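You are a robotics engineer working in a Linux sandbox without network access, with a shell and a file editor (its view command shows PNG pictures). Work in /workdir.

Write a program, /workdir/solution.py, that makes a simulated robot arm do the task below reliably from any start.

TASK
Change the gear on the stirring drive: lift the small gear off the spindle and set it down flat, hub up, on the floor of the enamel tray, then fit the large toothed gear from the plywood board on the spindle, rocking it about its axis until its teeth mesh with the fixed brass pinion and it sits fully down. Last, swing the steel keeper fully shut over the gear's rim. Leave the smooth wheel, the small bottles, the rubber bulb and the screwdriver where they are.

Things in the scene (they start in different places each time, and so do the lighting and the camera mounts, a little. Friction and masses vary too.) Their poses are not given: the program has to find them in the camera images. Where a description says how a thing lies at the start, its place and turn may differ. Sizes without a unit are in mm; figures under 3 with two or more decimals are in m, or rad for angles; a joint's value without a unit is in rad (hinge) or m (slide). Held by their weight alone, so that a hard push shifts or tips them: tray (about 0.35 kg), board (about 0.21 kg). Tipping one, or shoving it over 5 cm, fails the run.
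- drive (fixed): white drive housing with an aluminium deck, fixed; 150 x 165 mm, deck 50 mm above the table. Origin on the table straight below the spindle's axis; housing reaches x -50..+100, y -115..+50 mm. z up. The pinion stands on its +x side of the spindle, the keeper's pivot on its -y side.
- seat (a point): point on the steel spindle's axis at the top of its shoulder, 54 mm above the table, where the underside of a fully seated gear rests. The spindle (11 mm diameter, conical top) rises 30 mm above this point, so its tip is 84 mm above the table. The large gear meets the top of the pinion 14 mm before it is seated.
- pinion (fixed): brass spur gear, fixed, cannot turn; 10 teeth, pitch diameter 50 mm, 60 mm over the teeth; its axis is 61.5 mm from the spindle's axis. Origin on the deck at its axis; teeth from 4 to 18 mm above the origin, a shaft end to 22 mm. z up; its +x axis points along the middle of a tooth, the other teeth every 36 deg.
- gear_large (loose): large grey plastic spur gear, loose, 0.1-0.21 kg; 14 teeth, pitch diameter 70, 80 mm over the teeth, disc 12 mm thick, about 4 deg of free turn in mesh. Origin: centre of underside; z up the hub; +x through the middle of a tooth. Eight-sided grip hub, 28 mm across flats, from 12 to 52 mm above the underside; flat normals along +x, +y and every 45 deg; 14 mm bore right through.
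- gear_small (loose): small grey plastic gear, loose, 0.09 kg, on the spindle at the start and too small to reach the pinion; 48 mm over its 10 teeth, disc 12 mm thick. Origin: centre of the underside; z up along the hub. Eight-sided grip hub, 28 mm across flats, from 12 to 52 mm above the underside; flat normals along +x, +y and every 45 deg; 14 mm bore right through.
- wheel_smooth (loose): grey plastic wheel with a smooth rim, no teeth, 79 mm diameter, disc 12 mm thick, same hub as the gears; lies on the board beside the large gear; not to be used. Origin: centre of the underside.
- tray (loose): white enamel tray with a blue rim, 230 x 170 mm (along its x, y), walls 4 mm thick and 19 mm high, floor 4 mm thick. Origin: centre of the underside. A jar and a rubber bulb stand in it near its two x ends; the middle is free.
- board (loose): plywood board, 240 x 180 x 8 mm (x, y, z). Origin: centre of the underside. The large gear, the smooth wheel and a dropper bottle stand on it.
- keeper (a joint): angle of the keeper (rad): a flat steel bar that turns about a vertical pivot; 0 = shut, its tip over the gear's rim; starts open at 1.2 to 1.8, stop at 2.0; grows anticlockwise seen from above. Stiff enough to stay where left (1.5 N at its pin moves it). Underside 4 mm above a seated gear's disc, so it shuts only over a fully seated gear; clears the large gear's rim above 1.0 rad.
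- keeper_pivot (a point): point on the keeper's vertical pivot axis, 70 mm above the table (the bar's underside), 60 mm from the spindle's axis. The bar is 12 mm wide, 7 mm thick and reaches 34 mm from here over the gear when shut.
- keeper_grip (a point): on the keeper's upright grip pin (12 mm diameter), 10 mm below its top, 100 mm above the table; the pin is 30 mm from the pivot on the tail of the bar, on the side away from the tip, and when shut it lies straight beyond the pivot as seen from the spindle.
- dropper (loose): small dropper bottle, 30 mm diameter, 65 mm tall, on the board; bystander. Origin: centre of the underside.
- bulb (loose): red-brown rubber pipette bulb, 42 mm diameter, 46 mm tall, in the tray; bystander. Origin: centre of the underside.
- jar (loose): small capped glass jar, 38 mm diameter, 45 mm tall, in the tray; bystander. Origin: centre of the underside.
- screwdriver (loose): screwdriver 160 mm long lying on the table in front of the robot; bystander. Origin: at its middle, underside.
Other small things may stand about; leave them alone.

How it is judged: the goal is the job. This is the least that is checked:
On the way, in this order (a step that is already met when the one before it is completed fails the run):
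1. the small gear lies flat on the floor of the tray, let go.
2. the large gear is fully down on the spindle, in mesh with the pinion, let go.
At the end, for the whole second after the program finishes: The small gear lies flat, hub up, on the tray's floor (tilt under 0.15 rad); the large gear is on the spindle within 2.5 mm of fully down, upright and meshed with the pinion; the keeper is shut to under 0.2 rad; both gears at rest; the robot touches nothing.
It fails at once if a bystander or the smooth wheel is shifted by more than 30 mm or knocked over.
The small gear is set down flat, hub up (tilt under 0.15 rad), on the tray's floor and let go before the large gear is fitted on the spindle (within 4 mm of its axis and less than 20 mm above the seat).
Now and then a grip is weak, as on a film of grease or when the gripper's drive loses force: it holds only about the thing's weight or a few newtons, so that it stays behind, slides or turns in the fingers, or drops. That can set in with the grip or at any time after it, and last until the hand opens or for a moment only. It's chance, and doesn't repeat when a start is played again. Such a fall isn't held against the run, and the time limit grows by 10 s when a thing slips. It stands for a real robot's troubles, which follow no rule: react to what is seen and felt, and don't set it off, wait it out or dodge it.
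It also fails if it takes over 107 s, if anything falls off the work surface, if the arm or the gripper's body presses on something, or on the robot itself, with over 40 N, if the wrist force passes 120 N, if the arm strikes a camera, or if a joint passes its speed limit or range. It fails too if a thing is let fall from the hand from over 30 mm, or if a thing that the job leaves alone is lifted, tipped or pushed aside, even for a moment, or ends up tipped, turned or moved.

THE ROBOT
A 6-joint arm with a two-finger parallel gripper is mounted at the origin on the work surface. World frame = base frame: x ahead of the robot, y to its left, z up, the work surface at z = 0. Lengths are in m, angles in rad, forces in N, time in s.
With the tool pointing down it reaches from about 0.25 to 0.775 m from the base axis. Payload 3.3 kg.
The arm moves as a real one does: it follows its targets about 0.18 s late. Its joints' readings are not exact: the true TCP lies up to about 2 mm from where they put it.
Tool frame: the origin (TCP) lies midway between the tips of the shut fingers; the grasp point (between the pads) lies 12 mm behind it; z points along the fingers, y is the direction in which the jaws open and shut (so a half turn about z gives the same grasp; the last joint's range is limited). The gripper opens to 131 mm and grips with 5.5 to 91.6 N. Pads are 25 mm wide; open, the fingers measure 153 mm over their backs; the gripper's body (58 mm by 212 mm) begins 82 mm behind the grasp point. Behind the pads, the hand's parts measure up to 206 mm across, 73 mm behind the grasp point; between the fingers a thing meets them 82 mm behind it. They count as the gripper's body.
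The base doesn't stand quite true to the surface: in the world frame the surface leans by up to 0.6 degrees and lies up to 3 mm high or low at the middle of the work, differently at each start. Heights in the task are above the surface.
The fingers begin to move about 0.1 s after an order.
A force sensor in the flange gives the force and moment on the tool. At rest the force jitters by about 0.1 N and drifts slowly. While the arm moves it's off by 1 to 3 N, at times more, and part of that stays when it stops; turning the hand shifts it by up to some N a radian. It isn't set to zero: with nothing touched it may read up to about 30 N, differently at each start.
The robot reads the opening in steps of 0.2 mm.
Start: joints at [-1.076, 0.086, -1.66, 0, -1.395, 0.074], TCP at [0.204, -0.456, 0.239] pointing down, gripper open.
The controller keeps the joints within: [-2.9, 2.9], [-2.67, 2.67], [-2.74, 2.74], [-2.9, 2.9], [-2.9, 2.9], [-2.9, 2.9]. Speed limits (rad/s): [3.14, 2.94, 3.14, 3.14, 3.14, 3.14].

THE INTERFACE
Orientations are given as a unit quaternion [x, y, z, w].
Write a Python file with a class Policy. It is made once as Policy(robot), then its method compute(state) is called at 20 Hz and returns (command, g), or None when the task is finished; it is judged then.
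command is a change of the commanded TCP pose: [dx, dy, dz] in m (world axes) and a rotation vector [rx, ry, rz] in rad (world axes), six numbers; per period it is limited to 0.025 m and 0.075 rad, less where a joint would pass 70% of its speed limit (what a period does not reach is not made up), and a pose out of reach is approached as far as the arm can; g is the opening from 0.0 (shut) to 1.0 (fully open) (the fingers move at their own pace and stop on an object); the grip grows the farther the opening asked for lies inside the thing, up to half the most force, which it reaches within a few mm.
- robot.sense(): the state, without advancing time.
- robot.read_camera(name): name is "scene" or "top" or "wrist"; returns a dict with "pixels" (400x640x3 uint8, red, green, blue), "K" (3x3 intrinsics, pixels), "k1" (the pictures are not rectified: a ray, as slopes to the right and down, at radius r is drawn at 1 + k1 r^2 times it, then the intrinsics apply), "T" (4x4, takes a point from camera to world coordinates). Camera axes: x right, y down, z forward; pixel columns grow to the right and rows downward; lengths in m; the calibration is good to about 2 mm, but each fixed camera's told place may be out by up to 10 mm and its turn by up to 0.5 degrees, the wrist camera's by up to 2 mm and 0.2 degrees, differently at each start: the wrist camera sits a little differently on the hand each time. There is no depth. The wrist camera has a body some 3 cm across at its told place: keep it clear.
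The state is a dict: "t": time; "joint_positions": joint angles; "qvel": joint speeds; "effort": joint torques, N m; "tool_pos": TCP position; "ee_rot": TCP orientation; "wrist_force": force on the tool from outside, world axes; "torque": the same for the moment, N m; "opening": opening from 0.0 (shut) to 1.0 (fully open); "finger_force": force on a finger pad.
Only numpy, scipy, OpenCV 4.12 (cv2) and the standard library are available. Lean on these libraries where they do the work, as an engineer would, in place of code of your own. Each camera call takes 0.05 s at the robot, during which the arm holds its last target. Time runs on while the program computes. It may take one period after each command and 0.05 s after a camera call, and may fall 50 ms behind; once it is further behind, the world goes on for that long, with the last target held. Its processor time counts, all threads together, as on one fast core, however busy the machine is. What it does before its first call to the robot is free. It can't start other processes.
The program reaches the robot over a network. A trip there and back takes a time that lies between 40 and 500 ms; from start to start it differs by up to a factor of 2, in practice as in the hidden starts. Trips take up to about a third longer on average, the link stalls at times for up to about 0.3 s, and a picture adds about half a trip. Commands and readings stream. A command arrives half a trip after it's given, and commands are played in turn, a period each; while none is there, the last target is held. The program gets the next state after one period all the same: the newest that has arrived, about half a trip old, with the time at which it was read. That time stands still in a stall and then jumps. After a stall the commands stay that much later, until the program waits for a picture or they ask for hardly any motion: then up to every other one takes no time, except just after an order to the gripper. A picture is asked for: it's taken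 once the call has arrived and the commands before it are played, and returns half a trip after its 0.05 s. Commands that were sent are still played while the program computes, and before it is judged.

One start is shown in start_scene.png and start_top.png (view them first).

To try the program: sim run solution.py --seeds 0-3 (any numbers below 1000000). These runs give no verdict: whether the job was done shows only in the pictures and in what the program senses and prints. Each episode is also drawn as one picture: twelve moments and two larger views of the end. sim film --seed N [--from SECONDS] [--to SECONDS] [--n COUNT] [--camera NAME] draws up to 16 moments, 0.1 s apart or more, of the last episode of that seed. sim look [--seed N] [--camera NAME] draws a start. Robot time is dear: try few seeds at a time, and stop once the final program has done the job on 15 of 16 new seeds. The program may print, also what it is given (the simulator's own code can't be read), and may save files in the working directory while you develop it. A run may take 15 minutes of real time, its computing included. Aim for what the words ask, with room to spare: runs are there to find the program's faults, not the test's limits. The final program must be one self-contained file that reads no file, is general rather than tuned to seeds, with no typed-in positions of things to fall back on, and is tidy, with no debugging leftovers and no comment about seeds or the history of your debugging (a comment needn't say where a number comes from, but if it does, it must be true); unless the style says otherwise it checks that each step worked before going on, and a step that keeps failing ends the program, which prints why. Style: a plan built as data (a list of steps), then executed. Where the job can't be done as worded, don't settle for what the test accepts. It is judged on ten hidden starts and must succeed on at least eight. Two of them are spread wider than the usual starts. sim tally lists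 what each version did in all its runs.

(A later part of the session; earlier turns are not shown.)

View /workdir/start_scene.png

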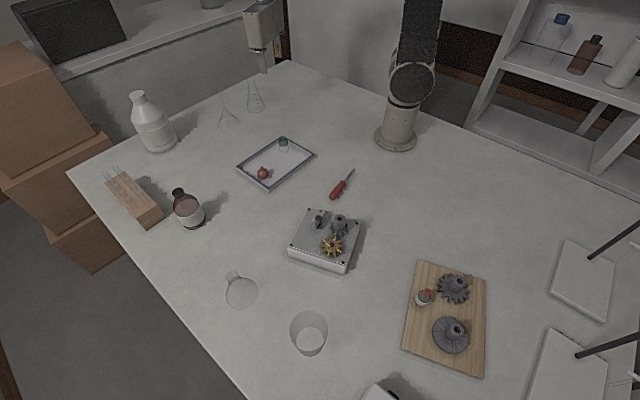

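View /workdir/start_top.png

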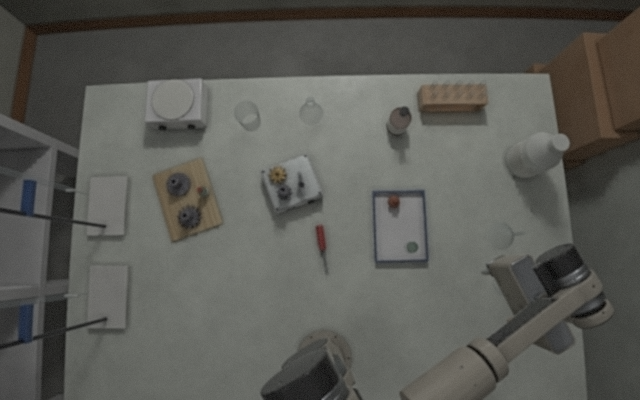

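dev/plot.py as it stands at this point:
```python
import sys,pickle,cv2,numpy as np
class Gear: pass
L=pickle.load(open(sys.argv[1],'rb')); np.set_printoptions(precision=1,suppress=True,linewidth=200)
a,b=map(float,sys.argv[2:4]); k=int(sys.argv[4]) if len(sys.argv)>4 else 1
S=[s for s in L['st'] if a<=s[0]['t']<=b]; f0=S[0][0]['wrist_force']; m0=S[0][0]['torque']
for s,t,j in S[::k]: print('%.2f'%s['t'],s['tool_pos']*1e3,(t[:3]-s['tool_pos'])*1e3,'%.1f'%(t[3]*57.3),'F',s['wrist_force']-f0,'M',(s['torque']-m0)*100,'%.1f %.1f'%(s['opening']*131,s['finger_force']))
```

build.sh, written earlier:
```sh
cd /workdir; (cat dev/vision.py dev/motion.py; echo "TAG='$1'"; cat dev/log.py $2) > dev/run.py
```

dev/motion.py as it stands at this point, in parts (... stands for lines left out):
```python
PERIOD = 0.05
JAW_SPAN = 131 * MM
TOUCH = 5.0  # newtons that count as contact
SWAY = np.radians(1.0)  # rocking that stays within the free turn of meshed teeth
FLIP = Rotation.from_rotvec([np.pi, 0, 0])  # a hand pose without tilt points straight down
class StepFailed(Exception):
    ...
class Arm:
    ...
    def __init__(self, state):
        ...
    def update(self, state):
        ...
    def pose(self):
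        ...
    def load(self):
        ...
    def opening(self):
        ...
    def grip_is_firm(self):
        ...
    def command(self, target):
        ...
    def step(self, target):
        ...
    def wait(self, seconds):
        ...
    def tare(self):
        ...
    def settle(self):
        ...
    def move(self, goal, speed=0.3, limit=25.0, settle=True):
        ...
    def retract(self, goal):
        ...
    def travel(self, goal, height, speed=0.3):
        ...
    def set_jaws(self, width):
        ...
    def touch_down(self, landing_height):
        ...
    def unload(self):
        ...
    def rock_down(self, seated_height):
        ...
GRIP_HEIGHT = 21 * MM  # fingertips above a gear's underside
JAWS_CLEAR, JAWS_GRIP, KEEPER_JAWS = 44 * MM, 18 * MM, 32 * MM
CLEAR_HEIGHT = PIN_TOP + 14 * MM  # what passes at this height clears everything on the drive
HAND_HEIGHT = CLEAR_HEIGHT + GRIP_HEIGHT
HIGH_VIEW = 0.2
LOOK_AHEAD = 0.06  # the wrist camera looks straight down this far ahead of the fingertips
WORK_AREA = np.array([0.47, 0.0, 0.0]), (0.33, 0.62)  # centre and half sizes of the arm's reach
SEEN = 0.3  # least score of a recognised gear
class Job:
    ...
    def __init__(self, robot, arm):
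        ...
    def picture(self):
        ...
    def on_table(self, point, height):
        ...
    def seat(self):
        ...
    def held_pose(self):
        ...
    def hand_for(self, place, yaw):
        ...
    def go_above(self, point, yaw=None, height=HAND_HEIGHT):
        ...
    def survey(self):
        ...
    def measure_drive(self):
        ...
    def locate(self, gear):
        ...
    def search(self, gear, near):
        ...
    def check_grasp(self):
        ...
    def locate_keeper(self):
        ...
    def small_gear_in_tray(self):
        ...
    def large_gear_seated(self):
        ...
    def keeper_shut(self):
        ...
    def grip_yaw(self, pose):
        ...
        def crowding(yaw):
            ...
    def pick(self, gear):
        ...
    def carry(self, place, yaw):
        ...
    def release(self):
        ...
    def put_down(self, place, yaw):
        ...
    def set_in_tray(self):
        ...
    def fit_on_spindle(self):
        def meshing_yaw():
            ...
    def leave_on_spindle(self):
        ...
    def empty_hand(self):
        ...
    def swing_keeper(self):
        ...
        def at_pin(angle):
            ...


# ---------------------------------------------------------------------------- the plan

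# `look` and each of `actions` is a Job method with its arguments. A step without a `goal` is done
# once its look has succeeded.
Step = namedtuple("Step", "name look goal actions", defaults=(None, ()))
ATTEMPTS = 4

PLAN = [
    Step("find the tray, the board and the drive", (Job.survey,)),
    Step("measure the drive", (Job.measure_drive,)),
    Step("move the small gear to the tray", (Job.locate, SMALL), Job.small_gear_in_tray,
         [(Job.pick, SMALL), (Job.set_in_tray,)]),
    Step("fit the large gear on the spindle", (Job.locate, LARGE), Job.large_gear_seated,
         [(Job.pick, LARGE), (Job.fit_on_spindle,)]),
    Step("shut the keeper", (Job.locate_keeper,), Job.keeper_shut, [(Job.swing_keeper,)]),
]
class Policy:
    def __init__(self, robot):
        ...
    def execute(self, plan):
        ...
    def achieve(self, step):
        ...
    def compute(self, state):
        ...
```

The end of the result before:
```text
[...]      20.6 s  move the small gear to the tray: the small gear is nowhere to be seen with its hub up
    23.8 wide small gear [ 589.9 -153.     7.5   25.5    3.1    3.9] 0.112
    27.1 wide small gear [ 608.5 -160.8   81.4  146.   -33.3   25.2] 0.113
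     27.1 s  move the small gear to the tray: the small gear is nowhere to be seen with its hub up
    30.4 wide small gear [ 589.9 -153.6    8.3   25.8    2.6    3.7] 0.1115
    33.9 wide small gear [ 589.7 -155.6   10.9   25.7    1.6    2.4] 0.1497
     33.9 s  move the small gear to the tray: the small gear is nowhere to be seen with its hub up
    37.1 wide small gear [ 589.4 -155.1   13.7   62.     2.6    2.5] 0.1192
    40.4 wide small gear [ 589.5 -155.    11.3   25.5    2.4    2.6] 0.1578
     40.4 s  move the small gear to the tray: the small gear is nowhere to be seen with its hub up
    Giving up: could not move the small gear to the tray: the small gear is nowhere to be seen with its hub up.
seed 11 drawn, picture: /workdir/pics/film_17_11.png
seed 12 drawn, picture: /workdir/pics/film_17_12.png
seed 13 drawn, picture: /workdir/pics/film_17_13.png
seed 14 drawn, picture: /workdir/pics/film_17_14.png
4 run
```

```bash
cd /workdir; python3 -c "
import cv2,numpy as np,pickle
im=[]
for f in ['c_c98f','c_052b','c_b0e6','c_8055']:
    L=pickle.load(open(f'data/{f}.pkl','rb'))
    im+=[np.hstack([x['pixels'][:280,:,::-1] for x in L['shots'][4:7]])]
cv2.imwrite('m.png',np.vstack(im))"; sim film --seed 14 --from 14.2 --to 15.8 --n 16 --camera scene
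```

View /workdir/m.png

```text
picture: /workdir/pics/part_0_14.png
```

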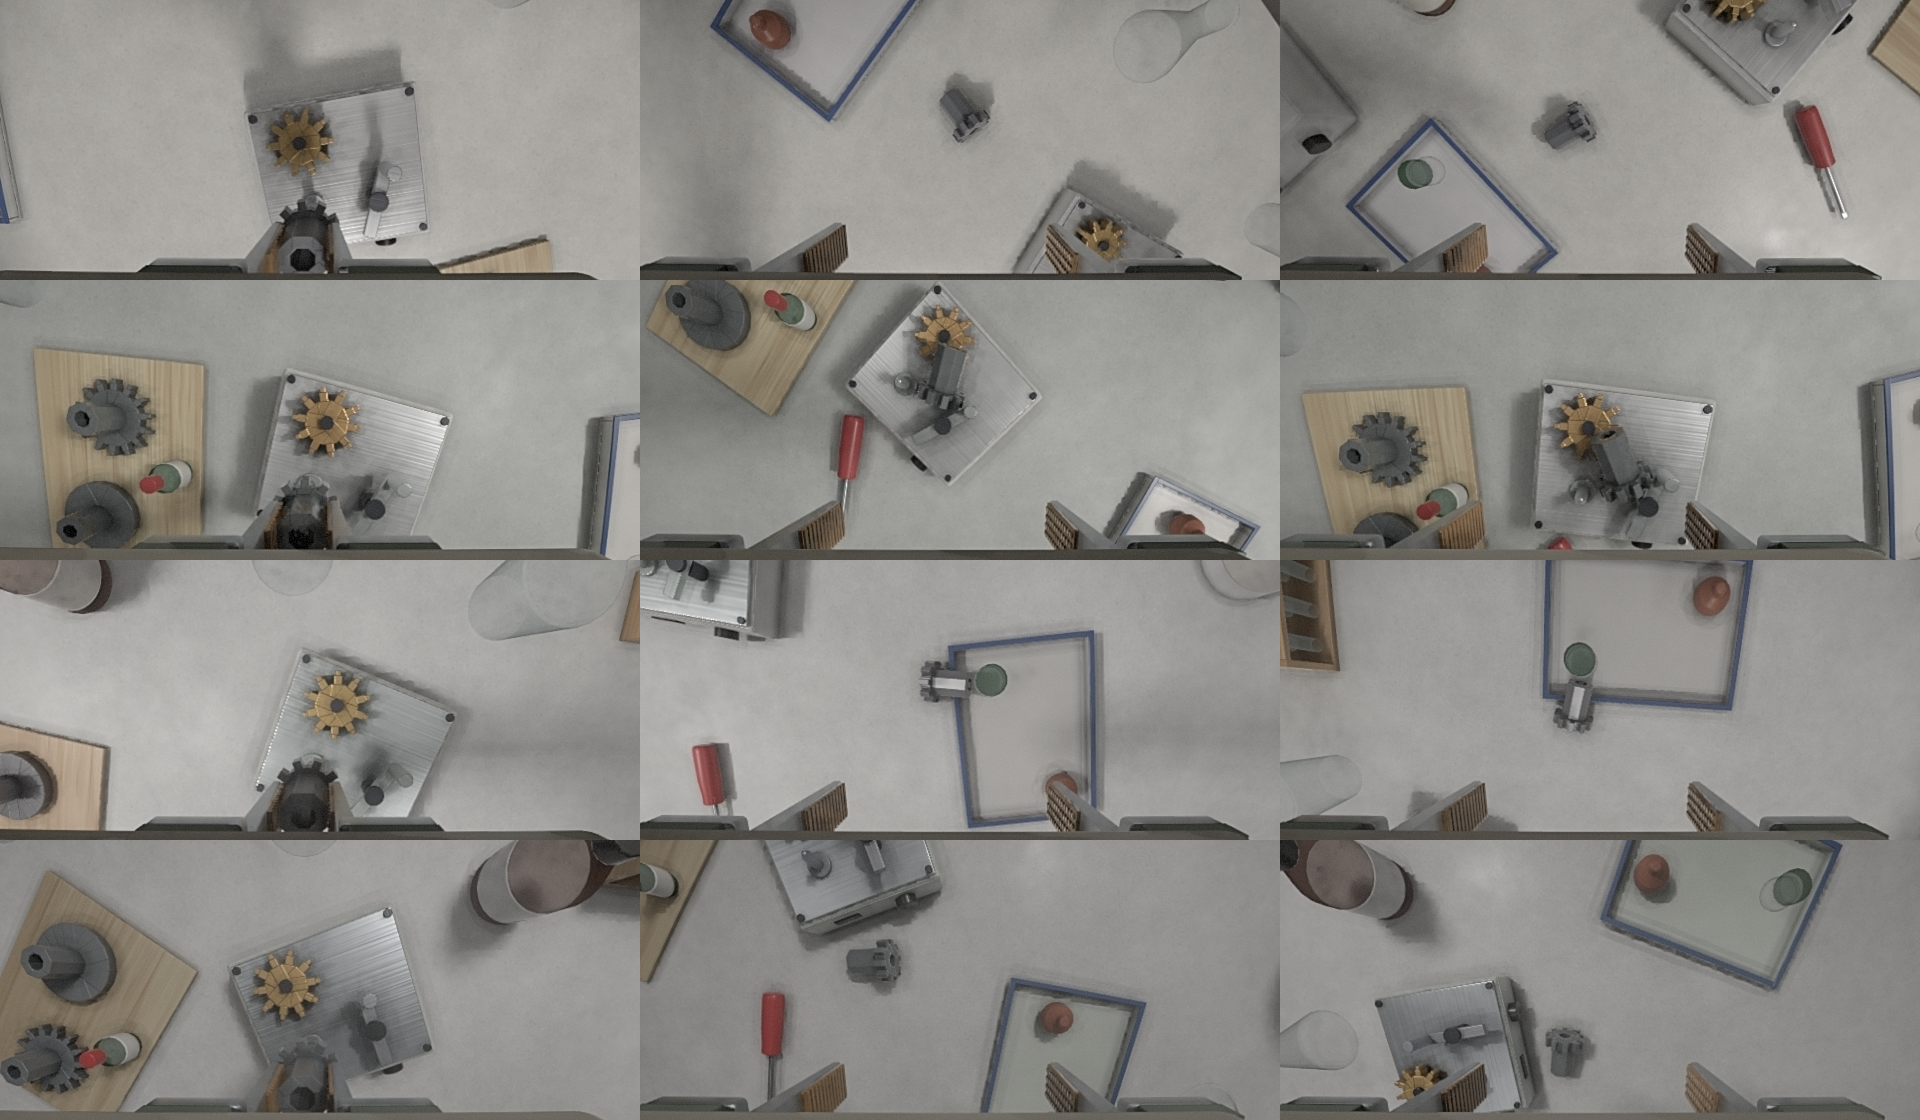

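```bash
cd /workdir; sed -i "s/^DROP=.*/DROP=('large gear',)/" dev/inj.py; sed -i 's/^ATTEMPTS = 4/ATTEMPTS = 4/' dev/motion.py; sh dev/build.sh d dev/inj.py; sim run dev/run.py --seeds 15-18 | grep -v -e survey -e 'done: [fm][ie][na]' -e 'small gear \['
```

```text
seed 15: ran (81.46 s, 2.2 s of it while the program computed)
  peaks (forces smoothed over 0.04 s; joint_speed as a share of its limit): {'wrist_N': 21.22, 'joint_speed': 0.45}
  printed:
    log d_d554
    5.5 drive [540.3 -50.2  -2.1 328.4   0.3  -0.1   1.3  -0.8] 0.8064
    11.2 gripped 0.0276 45.7982 [540.  -51.   72.8 -44.9   0.    0. ]
    20.5 touch [ 456.9 -386.8   -0.7  135.5   -0.    -0.1] [ 456.6 -386.4    0.1]
     22.9 s  done: move the small gear to the tray
    26.5 look large gear [364.  295.9   8.3 135.5   0.8   0.7] 0.4747
    31.1 gripped 0.0276 45.7889 [364.4 295.4  29.3  45.5   0.    0. ]
    33.2 held large gear [ -0.4   0.6 -21.3  90.3   0.1   0.1] 0.5749
    33.5 ERR -7.1949 [0.5 2.5 0. ]
    34.5 DROP large gear 0.3568 [430.6 166.2 145.1  15.3  -0.   -0. ]
     36.0 s  fit the large gear on the spindle: the gear slipped out of the fingers
    38.0 wide large gear [441.7 148.9  -1.3  96.4   0.9   0.2] 0.4257
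    40.5 close large gear [442.  148.6  -1.   96.4   0.9   0.2] 0.4535
    44.4 gripped 0.0276 45.772 [442.1 148.1  20.    6.4   0.    0. ]
    46.5 held large gear [  0.2   0.6 -21.2  90.5   0.1   0.1] 0.5178
    46.9 ERR 11.5487 [0.1 2.5 0. ]
    48.7 held large gear [  0.7   0.9 -21.3  90.1   0.2   0.1] 0.517
     66.9 s  fit the large gear on the spindle: the gear does not go down on the spindle
    68.9 look large gear [540.9 -49.8  52.1  62.    0.8   0.1] 0.5256
     68.9 s  done: fit the large gear on the spindle
    70.2 keeper 1.55 0.3959
    79.7 keeper -0.0 0.4319
     79.7 s  done: shut the keeper
seed 16: ran (77.58 s, 2.19 s of it while the program computed)
  peaks (forces smoothed over 0.04 s; joint_speed as a share of its limit): {'wrist_N': 27.81, 'joint_speed': 0.42}
  printed:
    log d_ca23
    5.9 drive [621.2 -13.1   3.3 349.2  -0.1   0.   -0.4  -1.7] 0.8775
    11.1 gripped 0.0276 45.7939 [620.9 -13.2  77.4 -31.6   0.    0. ]
    20.2 touch [449.9 239.4   5.8  90.2  -0.   -0.1] [449.7 239.4   7.2]
     22.6 s  done: move the small gear to the tray
    25.9 look large gear [ 387.2 -422.1   12.7  137.5   -0.2    0.4] 0.397
    30.2 gripped 0.0279 45.8001 [ 387.5 -422.    33.7  -42.6    0.     0. ]
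    32.2 held large gear [  0.4   0.9 -21.2 179.3   0.    0.1] 0.5129
    32.5 ERR 6.3999 [-0.2 -2.5  0. ]
    34.1 DROP large gear 0.5344 [ 516.2 -198.   145.1  -18.9   -0.    -0. ]
     35.2 s  fit the large gear on the spindle: the gear slipped out of the fingers
    36.9 wide large gear [ 550.7 -163.3    3.8   39.7   -0.     0.3] 0.4425
    39.4 close large gear [ 550.9 -163.4    3.4   39.7    0.     0.3] 0.4638
    44.3 gripped 0.0276 45.7996 [ 551.1 -163.5   24.4  -95.3    0.     0. ]
    46.5 held large gear [  0.7   0.7 -21.3 134.8   0.    0.1] 0.5909
    46.9 ERR 6.3998 [-1.2 -2.2  0. ]
    49.3 held large gear [  0.6   1.3 -21.5 135.1   0.    0.1] 0.4968
    64.1 seated [ 0.7  2.8 -0.5 -9.3 -0.  -0.1]
    66.1 look large gear [620.7 -13.3  57.9 118.7   0.1   0.4] 0.5649
     66.1 s  done: fit the large gear on the spindle
    67.3 keeper 1.25 0.3032
    75.9 keeper -0.025 0.3943
     75.9 s  done: shut the keeper
seed 17: ran (73.02 s, 2.17 s of it while the program computed)
  peaks (forces smoothed over 0.04 s; joint_speed as a share of its limit): {'wrist_N': 20.84, 'joint_speed': 0.44}
  printed:
    log d_7987
    5.8 drive [558.4  31.8   2.9 350.5   0.4  -0.   -0.6   1. ] 0.8853
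    10.8 gripped 0.0276 45.7969 [557.8  31.1  77.2 -17.8   0.    0. ]
    21.0 touch [ 443.6 -411.     2.6   44.9   -0.1   -0.1] [ 443.  -410.3    4.1]
     23.3 s  done: move the small gear to the tray
    27.2 look large gear [539.  383.8   5.5  56.9   1.2   1.8] 0.4837
    32.1 gripped 0.0276 45.7856 [540.2 383.   26.5  56.9   0.    0. ]
    34.2 held large gear [ -1.1   1.3 -13.5  -0.   -0.    0. ] 0.531
    34.6 ERR -7.4449 [-1.1  2.2  0. ]
    35.3 DROP large gear 0.2339 [544.5 298.8 143.2  41.5   0.   -0. ]
     36.5 s  fit the large gear on the spindle: the gear slipped out of the fingers
    38.1 wide large gear [519.2 330.7  10.   27.2   1.3   0.9] 0.5052
    40.7 close large gear [520.1 329.1  15.2  27.    0.6   0.1] 0.4833
    44.7 gripped 0.0276 45.7758 [520.2 328.7  36.2  27.    0.    0. ]
    46.7 held large gear [ -0.1   1.  -21.7   0.    0.    0.1] 0.6253
    47.1 ERR -6.7745 [-2.5  0.5  0. ]
    49.6 held large gear [  0.7   0.7 -22.3  -0.    0.    0.2] 0.6191
    59.1 seated [ 4.3 -0.2  1.3  2.7  0.1 -0.2]
    61.1 look large gear [559.4  32.1  56.9 176.7   0.6   0.1] 0.511
     61.1 s  done: fit the large gear on the spindle
    62.4 keeper 1.25 0.6509
    71.3 keeper -0.025 0.5461
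     71.3 s  done: shut the keeper
seed 18: ran (101.58 s, 3.19 s of it while the program computed)
  peaks (forces smoothed over 0.04 s; joint_speed as a share of its limit): {'wrist_N': 20.25, 'joint_speed': 0.45}
  printed:
    log d_290d
    6.4 drive [555.2 105.2   3.6 330.9   0.1  -0.1  -0.9  -1.7] 0.8572
    12.1 gripped 0.0276 45.7897 [554.  104.8  77.  -35.7   0.    0. ]
    22.2 touch [ 545.3 -317.4    5.6   90.6   -0.1   -0.1] [ 544.9 -316.6    6.9]
     24.7 s  done: move the small gear to the tray
    28.3 look large gear [522.  399.1  12.3  74.8   0.8  -0.7] 0.5475
    32.7 gripped 0.0276 45.7999 [521.6 398.6  33.3  29.8   0.    0. ]
    34.8 held large gear [  0.1   0.7 -21.4  44.8   0.   -0. ] 0.7088
    35.2 ERR 9.1258 [-0.9  2.3  0. ]
    36.2 DROP large gear 0.5667 [540.3 228.7 145.2  -3.9  -0.    0. ]
     37.4 s  fit the large gear on the spindle: the gear slipped out of the fingers
    39.8 wide large gear [543.  211.1   4.3  45.4   0.4  -0.3] 0.4883
    42.3 close large gear [543.1 210.8   3.8  45.3   0.4  -0.5] 0.5057
    47.9 gripped 0.0277 39.7476 [542.8 210.6  24.8  90.3   0.    0. ]
    50.0 held large gear [ -0.6   1.1 -21.4 -45.1  -0.    0. ] 0.629
    50.4 ERR 9.1883 [-2.4 -0.8  0. ]
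    53.8 held large gear [ -0.5   0.6 -21.6 -45.1   0.    0.1] 0.4745
    59.0 seated [ 0.8  0.1  2.8  0.7 -0.  -0.1]
    61.1 look large gear [544.5 111.1  51.2  -0.7   1.    0.5] 0.117
    63.7 wide large gear [555.6 103.9  65.1  93.5  -6.5 -12. ] 0.3981
    66.6 close large gear [555.8 103.7  63.6  93.5  -6.5 -12.1] 0.405
    70.8 gripped 0.0276 45.7184 [551.4 106.1  84.  -41.5  -6.5 -12.1]
    72.9 held large gear [  0.3   1.2 -21.4 134.6  -0.    0.1] 0.4928
    73.3 ERR 8.4621 [ 1.2 -2.2  0. ]
    73.9 held large gear [  0.5   0.6 -21.7 134.6  -0.1   0.2] 0.5124
    85.4 seated [ -0.7   1.   -0.5 -10.2  -0.   -0.1]
    87.7 look large gear [554.6 103.9  57.7  83.3   0.4  -0.4] 0.5173
     87.7 s  done: fit the large gear on the spindle
    89.0 keeper 1.725 0.246
    99.8 keeper -0.0 0.3829
     99.8 s  done: shut the keeper
seed 15 drawn, picture: /workdir/pics/film_21_15.png
seed 16 drawn, picture: /workdir/pics/film_21_16.png
seed 17 drawn, picture: /workdir/pics/film_21_17.png
seed 18 drawn, picture: /workdir/pics/film_21_18.png
4 run
```

```bash
cd /workdir; python3 dev/plot.py data/d_d554.pkl 51 67 6|cut -c1-130; echo; python3 dev/plot.py data/d_290d.pkl 55.5 59.2 3|cut -c1-130; echo;  python3 dev/plot.py data/d_290d.pkl 76.5 85.5 6|cut -c1-130; echo; python3 dev/plot.py data/d_7987.pkl 31.8 34.4 4|cut -c1-130
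python3 -c "
import cv2,numpy as np,pickle
class Gear: pass
im=[]
for f,ts in [('d_7987',(27.2,34.2,46.7)),('d_290d',(61.1,))]:
    L=pickle.load(open(f'data/{f}.pkl','rb'))
    for t,i,a in L['notes']:
        if round(t,1) in ts: im.append(cv2.resize(L['shots'][i]['pixels'][60:290,205:435,::-1],None,fx=2,fy=2))
cv2.imwrite('m.png',np.hstack(im))"
```

View /workdir/m.png

```text
51.06 [539.3 -48.3  99.8] [-0.1  0.3 -5.1] -41.7 F [0. 0. 0.] M [0. 0. 0.] 27.6 45.7
51.36 [539.6 -49.2  95.9] [-0.4  1.2 -5.6] -41.7 F [ 0.  -5.9  1.9] M [-155.1    9.9   -0.4] 27.6 45.7
51.67 [539.4 -49.6  91.1] [-0.2  1.1 -3.7] -40.8 F [-0.4 -7.4  2.5] M [-203.6    9.1   -0.3] 27.6 45.7
51.96 [539.5 -49.6  88.2] [-0.2  0.7 -3.1] -42.6 F [-0.3 -7.9  3.1] M [-211.7   11.2    0.6] 27.6 45.7
52.23 [539.6 -49.6  86.5] [-0.3  0.2  0.1] -40.8 F [-3.3 -4.7  8.9] M [-153.6   43.1    2.9] 27.6 45.7
52.56 [539.6 -49.6  86.3] [-0.5  0.   0.6] -42.6 F [-3.2 -4.6 11.7] M [-163.2   38.8   -8.6] 27.6 45.7
52.87 [539.7 -49.6  86.3] [-0.6 -0.1  0.8] -45.1 F [ 0.7 -4.4  9.4] M [-147.7  -44.2    9.5] 27.6 45.7
53.17 [539.7 -49.6  86.3] [-0.6 -0.3  1. ] -45.1 F [-0.  -3.9 10. ] M [-141.4  -43.6    7.6] 27.6 45.7
53.45 [539.7 -49.6  86.3] [-0.5 -0.5  1.2] -42.6 F [-1.2 -4.8 10.3] M [-153.     8.9   -8.9] 27.6 45.7
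53.73 [539.6 -49.6  86.3] [-0.5 -0.7  1.3] -40.0 F [-2.2 -5.  11.9] M [-154.    37.2  -11.4] 27.6 45.7
54.05 [539.6 -49.6  86.3] [-0.5 -1.   1.6] -37.4 F [-3.  -5.8 11.2] M [-167.3   38.6   -9.5] 27.6 45.7
54.35 [539.6 -49.6  86.3] [-0.5 -1.3  1.8] -34.8 F [-3.5 -6.1 10. ] M [-184.9   41.2   -9.7] 27.6 45.7
54.66 [539.6 -49.8  86.2] [-0.5 -1.4  1.9] -34.8 F [-0.7 -4.   5.7] M [-119.4   20.6   -1.4] 27.6 45.7
54.97 [539.1 -50.   86.1] [-0.  -1.1  1.9] -37.4 F [ 0.1 -0.2  3.6] M [-21.3 -11.3  -2.6] 27.6 45.7
55.27 [538.  -51.3  87.2] [1.  0.1 0.5] -40.0 F [ 0.6 -0.  -0.9] M [-0.7 -3.   0.9] 27.6 45.7
55.34 [538.  -51.3  87.2] [1.1 0.2 0.3] -41.3 F [0.3 0.5 0.2] M [-0.3 -1.6  1.8] 27.6 45.7
55.85 [538.8 -51.4  88. ] [ 0.3  0.2 -0.7] -43.4 F [ 0.4  0.6 -0.2] M [-1.5  2.6  0.7] 27.6 45.7
56.17 [538.8 -51.4  88. ] [ 0.3  0.2 -0.9] -46.0 F [0.4 0.9 0.5] M [-3.4  0.   2.2] 27.6 45.7
56.47 [538.8 -51.4  88. ] [ 0.3  0.2 -1.2] -48.6 F [ 0.7  0.7 -0.1] M [-4.6  2.1  1.1] 27.6 45.7
56.77 [539.2 -51.4  88. ] [-0.2  0.2 -1.5] -51.2 F [0.5 1.1 0.4] M [-4.9  0.4  0.6] 27.6 45.7
57.07 [539.7 -51.4  88. ] [-0.7  0.2 -1.8] -52.9 F [ 0.2  1.  -0.1] M [-6.   2.2  0.9] 27.6 45.7
57.35 [539.9 -51.4  88. ] [-0.9  0.2 -2.1] -50.3 F [0.9 1.1 0.1] M [-6.9  2.1 -1.2] 27.6 45.7
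57.67 [539.8 -51.4  87. ] [-0.8  0.2 -1.4] -47.7 F [0.8 0.  0.3] M [-4.4  1.6 -1.8] 27.6 45.7
57.97 [539.9 -51.4  86.8] [-0.8  0.3 -1.5] -45.1 F [-0.  -0.5  1.8] M [-15.6   2.6  -4. ] 27.6 45.7
58.27 [539.8 -51.4  86.5] [-0.7  0.3 -1.3] -42.6 F [-0.8 -1.2  6.9] M [-46.9   3.5  -8.1] 27.6 45.7
58.56 [539.9 -51.5  86.5] [-0.8  0.3 -1.2] -40.0 F [-0.9 -1.6  9.2] M [-49.8  -0.2  -9.9] 27.6 45.7
58.84 [540.  -51.5  86.5] [-0.9  0.3 -1.1] -37.4 F [-0.1 -0.9  9. ] M [-56.3  -3.8  -5.3] 27.6 45.7
59.13 [540.  -51.5  86.5] [-0.9  0.3 -1. ] -34.8 F [-0.3 -1.1  9.5] M [-56.9  -7.3  -5.7] 27.6 45.7
59.47 [540.  -51.5  86.5] [-0.9  0.3 -0.9] -32.2 F [-0.3 -0.8  8.5] M [-52.2  -7.1  -4.5] 27.6 45.7
59.77 [539.9 -51.5  86.4] [-0.9  0.3 -0.8] -29.7 F [-0.5 -0.7  5.6] M [-42.6  -6.6  -2.2] 27.6 45.7
60.07 [538.8 -51.4  85.5] [0.2 0.2 0. ] -27.1 F [-0.   0.8 -0.2] M [4.7 0.7 4.4] 27.6 45.7
60.37 [538.8 -51.4  85.4] [ 0.2  0.2 -0.2] -28.8 F [0.1 0.7 0.5] M [3.3 1.1 4.5] 27.6 45.7
60.66 [538.8 -51.4  85.4] [ 0.2  0.2 -0.5] -31.4 F [ 0.6  0.6 -0.1] M [3.1 0.7 4.2] 27.6 45.7
60.95 [538.8 -51.4  85.4] [ 0.3  0.2 -0.8] -34.0 F [1.2 1.  0.3] M [24.8 -8.2  4.3] 27.6 45.7
61.27 [539.1 -50.9  85.2] [-0.  -0.1 -0.8] -36.5 F [ 3.8 10.6  2.9] M [229.  -89.1  38.7] 27.6 45.8
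61.51 [539.5 -50.2  85.1] [-0.3  0.1 -2.5] -32.3 F [ 4.6 13.5  4.8] M [ 318.7 -116.8   63.7] 27.6 45.9
61.86 [539.2 -50.3  84.1] [-0.   0.6  0.9] -31.1 F [2.  4.8 0.1] M [ 96.1 -32.4  17.3] 27.6 45.8
62.16 [539.3 -51.   84.2] [-0.   1.4  0.5] -29.3 F [-0.7  1.9  0.1] M [29.6  3.   6.2] 27.6 45.7
62.46 [539.3 -50.5  84.2] [-0.1  0.9  0.2] -31.9 F [0.5 0.5 0.1] M [3.2 2.4 3. ] 27.6 45.7
62.76 [539.4 -50.2  84.2] [-0.2  0.6 -0.1] -34.5 F [0.5 0.2 0.2] M [4.1 0.4 0.6] 27.6 45.7
63.06 [539.3 -50.   84.3] [-0.1  0.4 -0.5] -37.1 F [ 4.7  1.9 -4. ] M [ 36.3 -97.7  38.4] 27.6 45.8
63.37 [539.4 -49.8  84.4] [ 0.1  0.2 -0.9] -36.2 F [11.   1.6 -7.4] M [  60.9 -215.   120. ] 27.6 45.8
63.67 [539.4 -49.8  84.4] [ 0.8  0.2 -1.2] -33.6 F [ 6.4  0.5 -4.3] M [   3.4 -145.5   64.7] 27.6 45.8
63.97 [539.3 -49.9  84.4] [ 1.   0.2 -1.4] -31.1 F [-0.6 -3.2 -0. ] M [-80.7   8.5   7.1] 27.6 45.7
64.24 [539.3 -49.9  84.3] [ 1.   0.2 -1.7] -28.5 F [-0.5 -3.1  0.7] M [-89.7  17.7   2.9] 27.6 45.7
64.57 [539.7 -49.9  83.2] [ 0.6  0.1 -1.2] -28.7 F [-1.7 -4.7  0.3] M [-115.1   31.5    3.3] 27.6 45.7
64.84 [539.8 -49.9  82.9] [ 0.4 -0.1 -2.8] -29.6 F [-1.9 -5.7  1.3] M [-132.1   48.3    2.2] 27.6 45.7
65.16 [540.2 -49.9  81.6] [ 0.  -0.4 -3.5] -28.7 F [-4.3 -8.   2.7] M [-191.5   98.5    1.1] 27.6 45.7
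65.46 [540.5 -50.1  80.2] [-0.5 -0.8 -4.1] -29.6 F [-7.  -7.5  3.2] M [-186.4  153.4    1.9] 27.6 45.7
65.76 [540.9 -50.4  78.8] [-1.3 -0.8 -4.6] -28.7 F [-6.5 -6.1  3.6] M [-145.5  170.     2.6] 27.6 45.7
66.07 [540.9 -50.5  76.9] [-1.6 -1.  -4.5] -29.6 F [-6.4 -4.2  2.1] M [-106.9  144.2    1.7] 27.6 45.7
66.37 [540.9 -50.5  75.1] [-1.9 -1.  -4.5] -28.7 F [-4.8 -3.5  2.5] M [-93.8 123.2   0.4] 27.6 45.7
66.65 [540.8 -50.5  73.5] [-1.8 -1.1  2.3] -28.3 F [-4.5 -3.8  1.3] M [-82.2 101.6   1.8] 27.6 45.7
66.97 [540.4 -50.3  73.7] [-1.4 -1.3  2.1] -28.3 F [-0.1 -0.9 -0.4] M [-37.8  19.    3.7] 27.6 45.7

55.53 [553.2 102.8 114.9] [-0.5  0.8 -5.9] -41.0 F [0. 0. 0.] M [0. 0. 0.] 27.7 38.6
55.71 [553.  102.8 112.7] [-0.3  0.8 -5.9] -41.0 F [ 0.4 -0.5  0.4] M [ 2.4  0.3 -0.5] 27.7 38.6
55.85 [552.8 102.8 110.4] [-0.1  0.9 -5.9] -41.0 F [0.5 0.5 0.4] M [ 2.  -0.7 -0.7] 27.7 38.6
56.00 [552.8 102.9 108.2] [-0.1  0.7 -5.9] -41.0 F [0.9 0.2 0.4] M [ 0.8 -1.1 -1.1] 27.7 38.6
56.15 [552.8 103.2 105.9] [-0.1  0.4 -5.9] -41.0 F [ 0.2 -0.2  0.2] M [ 1.8  0.3 -0.3] 27.7 38.6
56.32 [552.8 103.4 103.5] [-0.1  0.2 -5.7] -41.0 F [-0.1  0.8  0.6] M [ 1.8 -1.2 -0.8] 27.7 38.6
56.46 [553.1 103.5 101.5] [-0.4  0.1 -5.8] -41.0 F [1.9 0.2 0.2] M [  9.8 -23.3  -1.7] 27.7 38.6
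56.60 [553.1 103.5  99.3] [-0.4  0.1 -5.3] -41.0 F [1.4 0.5 0.9] M [ 15.  -30.3  -0.4] 27.7 38.6
56.76 [553.  103.5  97. ] [-0.3  0.1 -4.2] -40.1 F [2.2 0.9 0.2] M [ 19.3 -37.6  -0.8] 27.7 38.6
56.91 [553.  103.5  95.2] [-0.3  0.1 -3.5] -40.5 F [2.2 0.5 0.6] M [ 26.6 -42.6  -1. ] 27.7 38.6
57.06 [552.9 103.5  93.9] [-0.3  0.1 -3.3] -41.8 F [2.9 0.9 0.5] M [ 29.  -46.8  -1.7] 27.7 38.6
57.21 [552.9 103.5  92.7] [-0.2  0.1 -3.2] -41.4 F [2.8 1.4 2.5] M [ 48.7 -35.9  -1.4] 27.7 38.6
57.37 [552.8 103.5  91.6] [-0.2  0.1 -3.2] -40.1 F [1.8 2.8 3.1] M [ 67.5 -27.   -1.5] 27.7 38.6
57.51 [552.9 103.5  90.6] [-0.2  0.1 -3.2] -40.5 F [1.4 2.9 2.3] M [ 72.  -24.9  -2.5] 27.7 38.6
57.65 [552.9 103.5  89.5] [-0.2  0.1 -3.2] -41.8 F [1.  3.  2.9] M [ 76.  -26.4  -2.8] 27.7 38.6
57.82 [552.9 103.5  88.3] [-0.2  0.1 -2.9] -41.4 F [1.6 3.4 3.2] M [ 82.5 -32.   -1.1] 27.7 38.6
57.96 [553.  103.5  87.3] [-0.3  0.1 -3. ] -40.1 F [1.  3.8 3.9] M [ 89.6 -42.    1.7] 27.7 38.6
58.12 [553.1 103.6  86.3] [-0.4  0.1 -2.9] -40.5 F [2.8 4.4 4. ] M [ 91.4 -51.5  -3.3] 27.7 38.6
58.27 [553.2 103.6  85.4] [-0.5  0.2 -3. ] -41.8 F [2.6 4.4 4.7] M [ 96.3 -62.4  -0.3] 27.7 38.6
58.42 [553.3 103.6  84.5] [-0.6  0.2 -3. ] -41.4 F [3.5 4.7 5.1] M [105.3 -72.8   0.5] 27.7 38.6
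58.57 [553.4 103.7  83.6] [-0.7  0.2 -3. ] -40.1 F [3.5 4.5 5.2] M [107.7 -80.1   1. ] 27.7 38.6
58.70 [553.5 103.7  82.8] [-0.8  0.2  1.8] -40.1 F [3.8 4.2 5.2] M [ 96.4 -83.5  -0.9] 27.7 38.6
58.87 [553.5 103.7  82. ] [-0.8  0.2  2.5] -40.1 F [3.7 4.1 4.9] M [ 94.1 -94.7   0. ] 27.7 38.6
59.01 [553.5 103.7  82.1] [-0.8  0.2  2.5] -40.1 F [4.2 3.8 3.9] M [  92.5 -101.7   -1.9] 27.7 38.6
59.15 [553.5 103.7  82. ] [-0.8  0.2  2.5] -40.1 F [4.6 3.7 4. ] M [  93.2 -102.1   -2.1] 27.7 38.6

76.51 [555.5 102.7 104.5] [-0.1  0.2 -6. ] -41.4 F [0. 0. 0.] M [0. 0. 0.] 27.6 45.7
76.82 [555.4 103.   99.9] [ 0.1 -0.2 -5.5] -41.4 F [-2.2  3.4  1.6] M [89.5 43.3  2.6] 27.6 45.7
77.12 [555.3 103.   95.6] [ 0.2 -0.1 -3.5] -40.6 F [-3.4  4.1  2.3] M [115.3  60.4   3.4] 27.6 45.7
77.41 [555.2 103.1  93. ] [ 0.2 -0.  -3.2] -42.3 F [-5.1  5.3  5.9] M [147.6  89.    2.2] 27.6 45.7
77.69 [555.5 103.5  92.5] [-0.3 -0.2  0.7] -40.6 F [-10.1   7.2  17.9] M [163.9 170.7   6.4] 27.6 45.7
78.00 [555.5 103.6  92.4] [-0.9  0.   1.2] -43.1 F [-9.3  5.6 17.6] M [124.1 148.3 -11.7] 27.6 45.7
78.32 [555.6 103.8  92.4] [-1.2 -0.   1.6] -45.7 F [-3.6  4.3 12.6] M [87.8 33.2 12.4] 27.6 45.7
78.61 [555.6 103.8  92.4] [-1.2  0.   1.9] -44.0 F [-0.4  1.1  7.1] M [ 39.4 -12.9   0.7] 27.6 45.7
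78.91 [555.1 103.5  92.8] [-0.7  0.4  1.4] -41.4 F [-0.6  0.2  1.3] M [ 0.7 -4.3 -1.6] 27.6 45.7
79.21 [554.3 103.3  94.1] [ 0.   0.6 -0.2] -38.8 F [-1.7 -0.1 -0. ] M [0.1 0.9 3.4] 27.6 45.7
79.51 [554.3 103.3  94.2] [ 0.   0.6 -0.6] -36.3 F [-1.2 -0.4  0.5] M [1.2 1.7 4.3] 27.6 45.7
79.81 [554.3 103.2  94.2] [ 0.1  0.6 -0.9] -33.7 F [-0.7 -0.5  0.5] M [1.3 1.  5.5] 27.6 45.7
80.09 [554.3 103.3  94.2] [ 0.   0.6 -1.2] -35.4 F [-0.7 -0.5  1. ] M [3.3 1.  8.2] 27.6 45.7
80.42 [554.2 103.5  94.2] [ 0.1  0.4 -1.4] -38.0 F [-0.8 -0.7  0.9] M [2.4 1.9 7.7] 27.6 45.7
80.71 [554.2 103.7  94.2] [ 0.2  0.2 -1.7] -40.6 F [-0.7 -0.2  0.9] M [1.9 4.4 4.5] 27.6 45.7
81.02 [554.5 103.8  93.8] [-0.2  0.1 -1.6] -43.1 F [-1.2 -0.2  0.6] M [1.4 1.4 5. ] 27.6 45.7
81.29 [554.5 103.8  93.3] [-0.2  0.1 -1.3] -45.7 F [-0.6 -0.4  0.8] M [1.5 0.4 0.8] 27.6 45.7
81.59 [554.5 103.8  92.6] [-0.2  0.1 -1. ] -48.3 F [-1.   0.7  1.4] M [ 5.  -2.8 -0.9] 27.6 45.7
81.90 [554.2 103.7  92. ] [ 0.1  0.2 -0.6] -50.9 F [-1.1  0.2  1. ] M [ 2.8  0.7 -2.5] 27.6 45.7
82.20 [554.3 103.7  91.8] [ 0.   0.1 -0.7] -52.6 F [-0.5 -0.5  1.4] M [ 5.3 -0.6 -7.5] 27.6 45.7
82.51 [554.5 103.7  91.7] [-0.2  0.1 -0.9] -50.0 F [-0.2 -0.3  0.7] M [ 1.6  0.1 -9.1] 27.6 45.7
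82.82 [554.4 103.7  91.3] [-0.   0.1 -1.3] -50.6 F [-0.3 -0.5  1. ] M [ 2.1 -0.2 -7.2] 27.6 45.7
83.06 [554.5 103.8  91. ] [-0.2  0.1 -3.2] -52.3 F [-1.5  0.6  0.6] M [ 1.7  0.7 -3.6] 27.6 45.7
83.41 [554.4 103.7  88.7] [-0.   0.1 -2.9] -50.6 F [-1.2 -0.7  0.9] M [ 2.1 -0.7 -8. ] 27.6 45.7
83.70 [554.4 103.8  86.7] [-0.   0.1 -2.9] -52.3 F [-0.3 -0.7  0.9] M [ 2.2  0.2 -9.5] 27.6 45.7
84.01 [554.4 103.7  84.7] [-0.1  0.1 -2.8] -50.6 F [-0.2 -0.3  0.9] M [ 5.1 -0.4 -9.5] 27.6 45.7
84.32 [554.4 103.7  82.7] [-0.   0.1 -2.6] -52.3 F [-0.6 -0.4  1. ] M [ 3.3 -0.6 -7.3] 27.6 45.7
84.60 [554.4 103.7  81. ] [-0.   0.1 -2.7] -50.6 F [-1.1 -0.7  0.7] M [ 2.9 -0.2 -8.9] 27.6 45.7
84.78 [554.4 103.7  79.9] [-0.   0.1 -3.1] -51.9 F [-1.2  0.5  1.2] M [ 3.9 -0.2 -6.4] 27.6 45.7
85.18 [554.6 103.8  78.8] [-0.3  0.1  1. ] -51.9 F [-2.7 -1.   7.7] M [-4.7 34.6 -5.7] 27.6 45.7
85.41 [554.8 103.9  78.8] [-0.5 -0.   1.1] -51.9 F [-2.8  1.  13.6] M [25.7 30.5 -3.7] 27.6 45.7

31.83 [540.4 382.9  27.1] [-0.2  0.2 -0.7] 56.9 F [0. 0. 0.] M [0. 0. 0.] 43.9 0.0
32.03 [540.4 382.9  27.1] [-0.2  0.1 -0.7] 56.9 F [ 0.  -0.2  0.7] M [-2.5 -2.3  0.6] 27.6 45.8
32.20 [540.4 382.9  27.2] [-0.2  0.1  0.2] 56.9 F [ 0.2 -0.3  0.9] M [-1.1 -2.3  0.1] 27.6 45.8
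32.42 [540.4 382.9  27.1] [-0.2  0.1  6.5] 56.9 F [ 0.  -0.5  0.7] M [-1.6 -0.9  0.4] 27.6 45.8
32.63 [540.3 382.9  27.1] [-0.1  0.1 16.8] 56.9 F [0.4 0.4 0.6] M [ 11.7 -11.8  -1.5] 27.6 45.8
32.83 [537.6 380.7  32. ] [ 2.6  2.3 22.2] 56.9 F [-0.3 -0.4 -2.1] M [0.4 4.4 0.2] 27.6 45.8
33.02 [539.8 382.4  46.8] [ 0.4  0.6 13.9] 56.9 F [-0.  -0.3 -1.4] M [-1.2 -1.2  1.8] 27.6 45.8
33.22 [540.2 382.8  56.5] [-0.   0.2 10.5] 56.9 F [ 1.4 -0.2 -1.4] M [1.  4.8 3.5] 27.6 45.8
33.42 [540.2 382.7  61.5] [ 0.   0.3 41.7] 56.9 F [ 0.1 -0.3 -1.8] M [ 1.5 -1.4 -0.1] 27.6 45.8
33.60 [539.2 382.   73.6] [ 1.   1.  65.8] 56.9 F [-1.3  0.4 -3. ] M [-0.5  0.5 -0.3] 27.6 45.8
33.83 [540.8 383.2 119.3] [-0.6 -0.2 25.7] 56.9 F [ 1.4  0.8 -1.9] M [2.4 1.9 1.3] 27.6 45.8
34.03 [541.3 383.7 143.9] [-1.1 -0.7  1.1] 56.9 F [0.2 0.2 0.6] M [-1.  -1.5  1.4] 27.6 45.8
```

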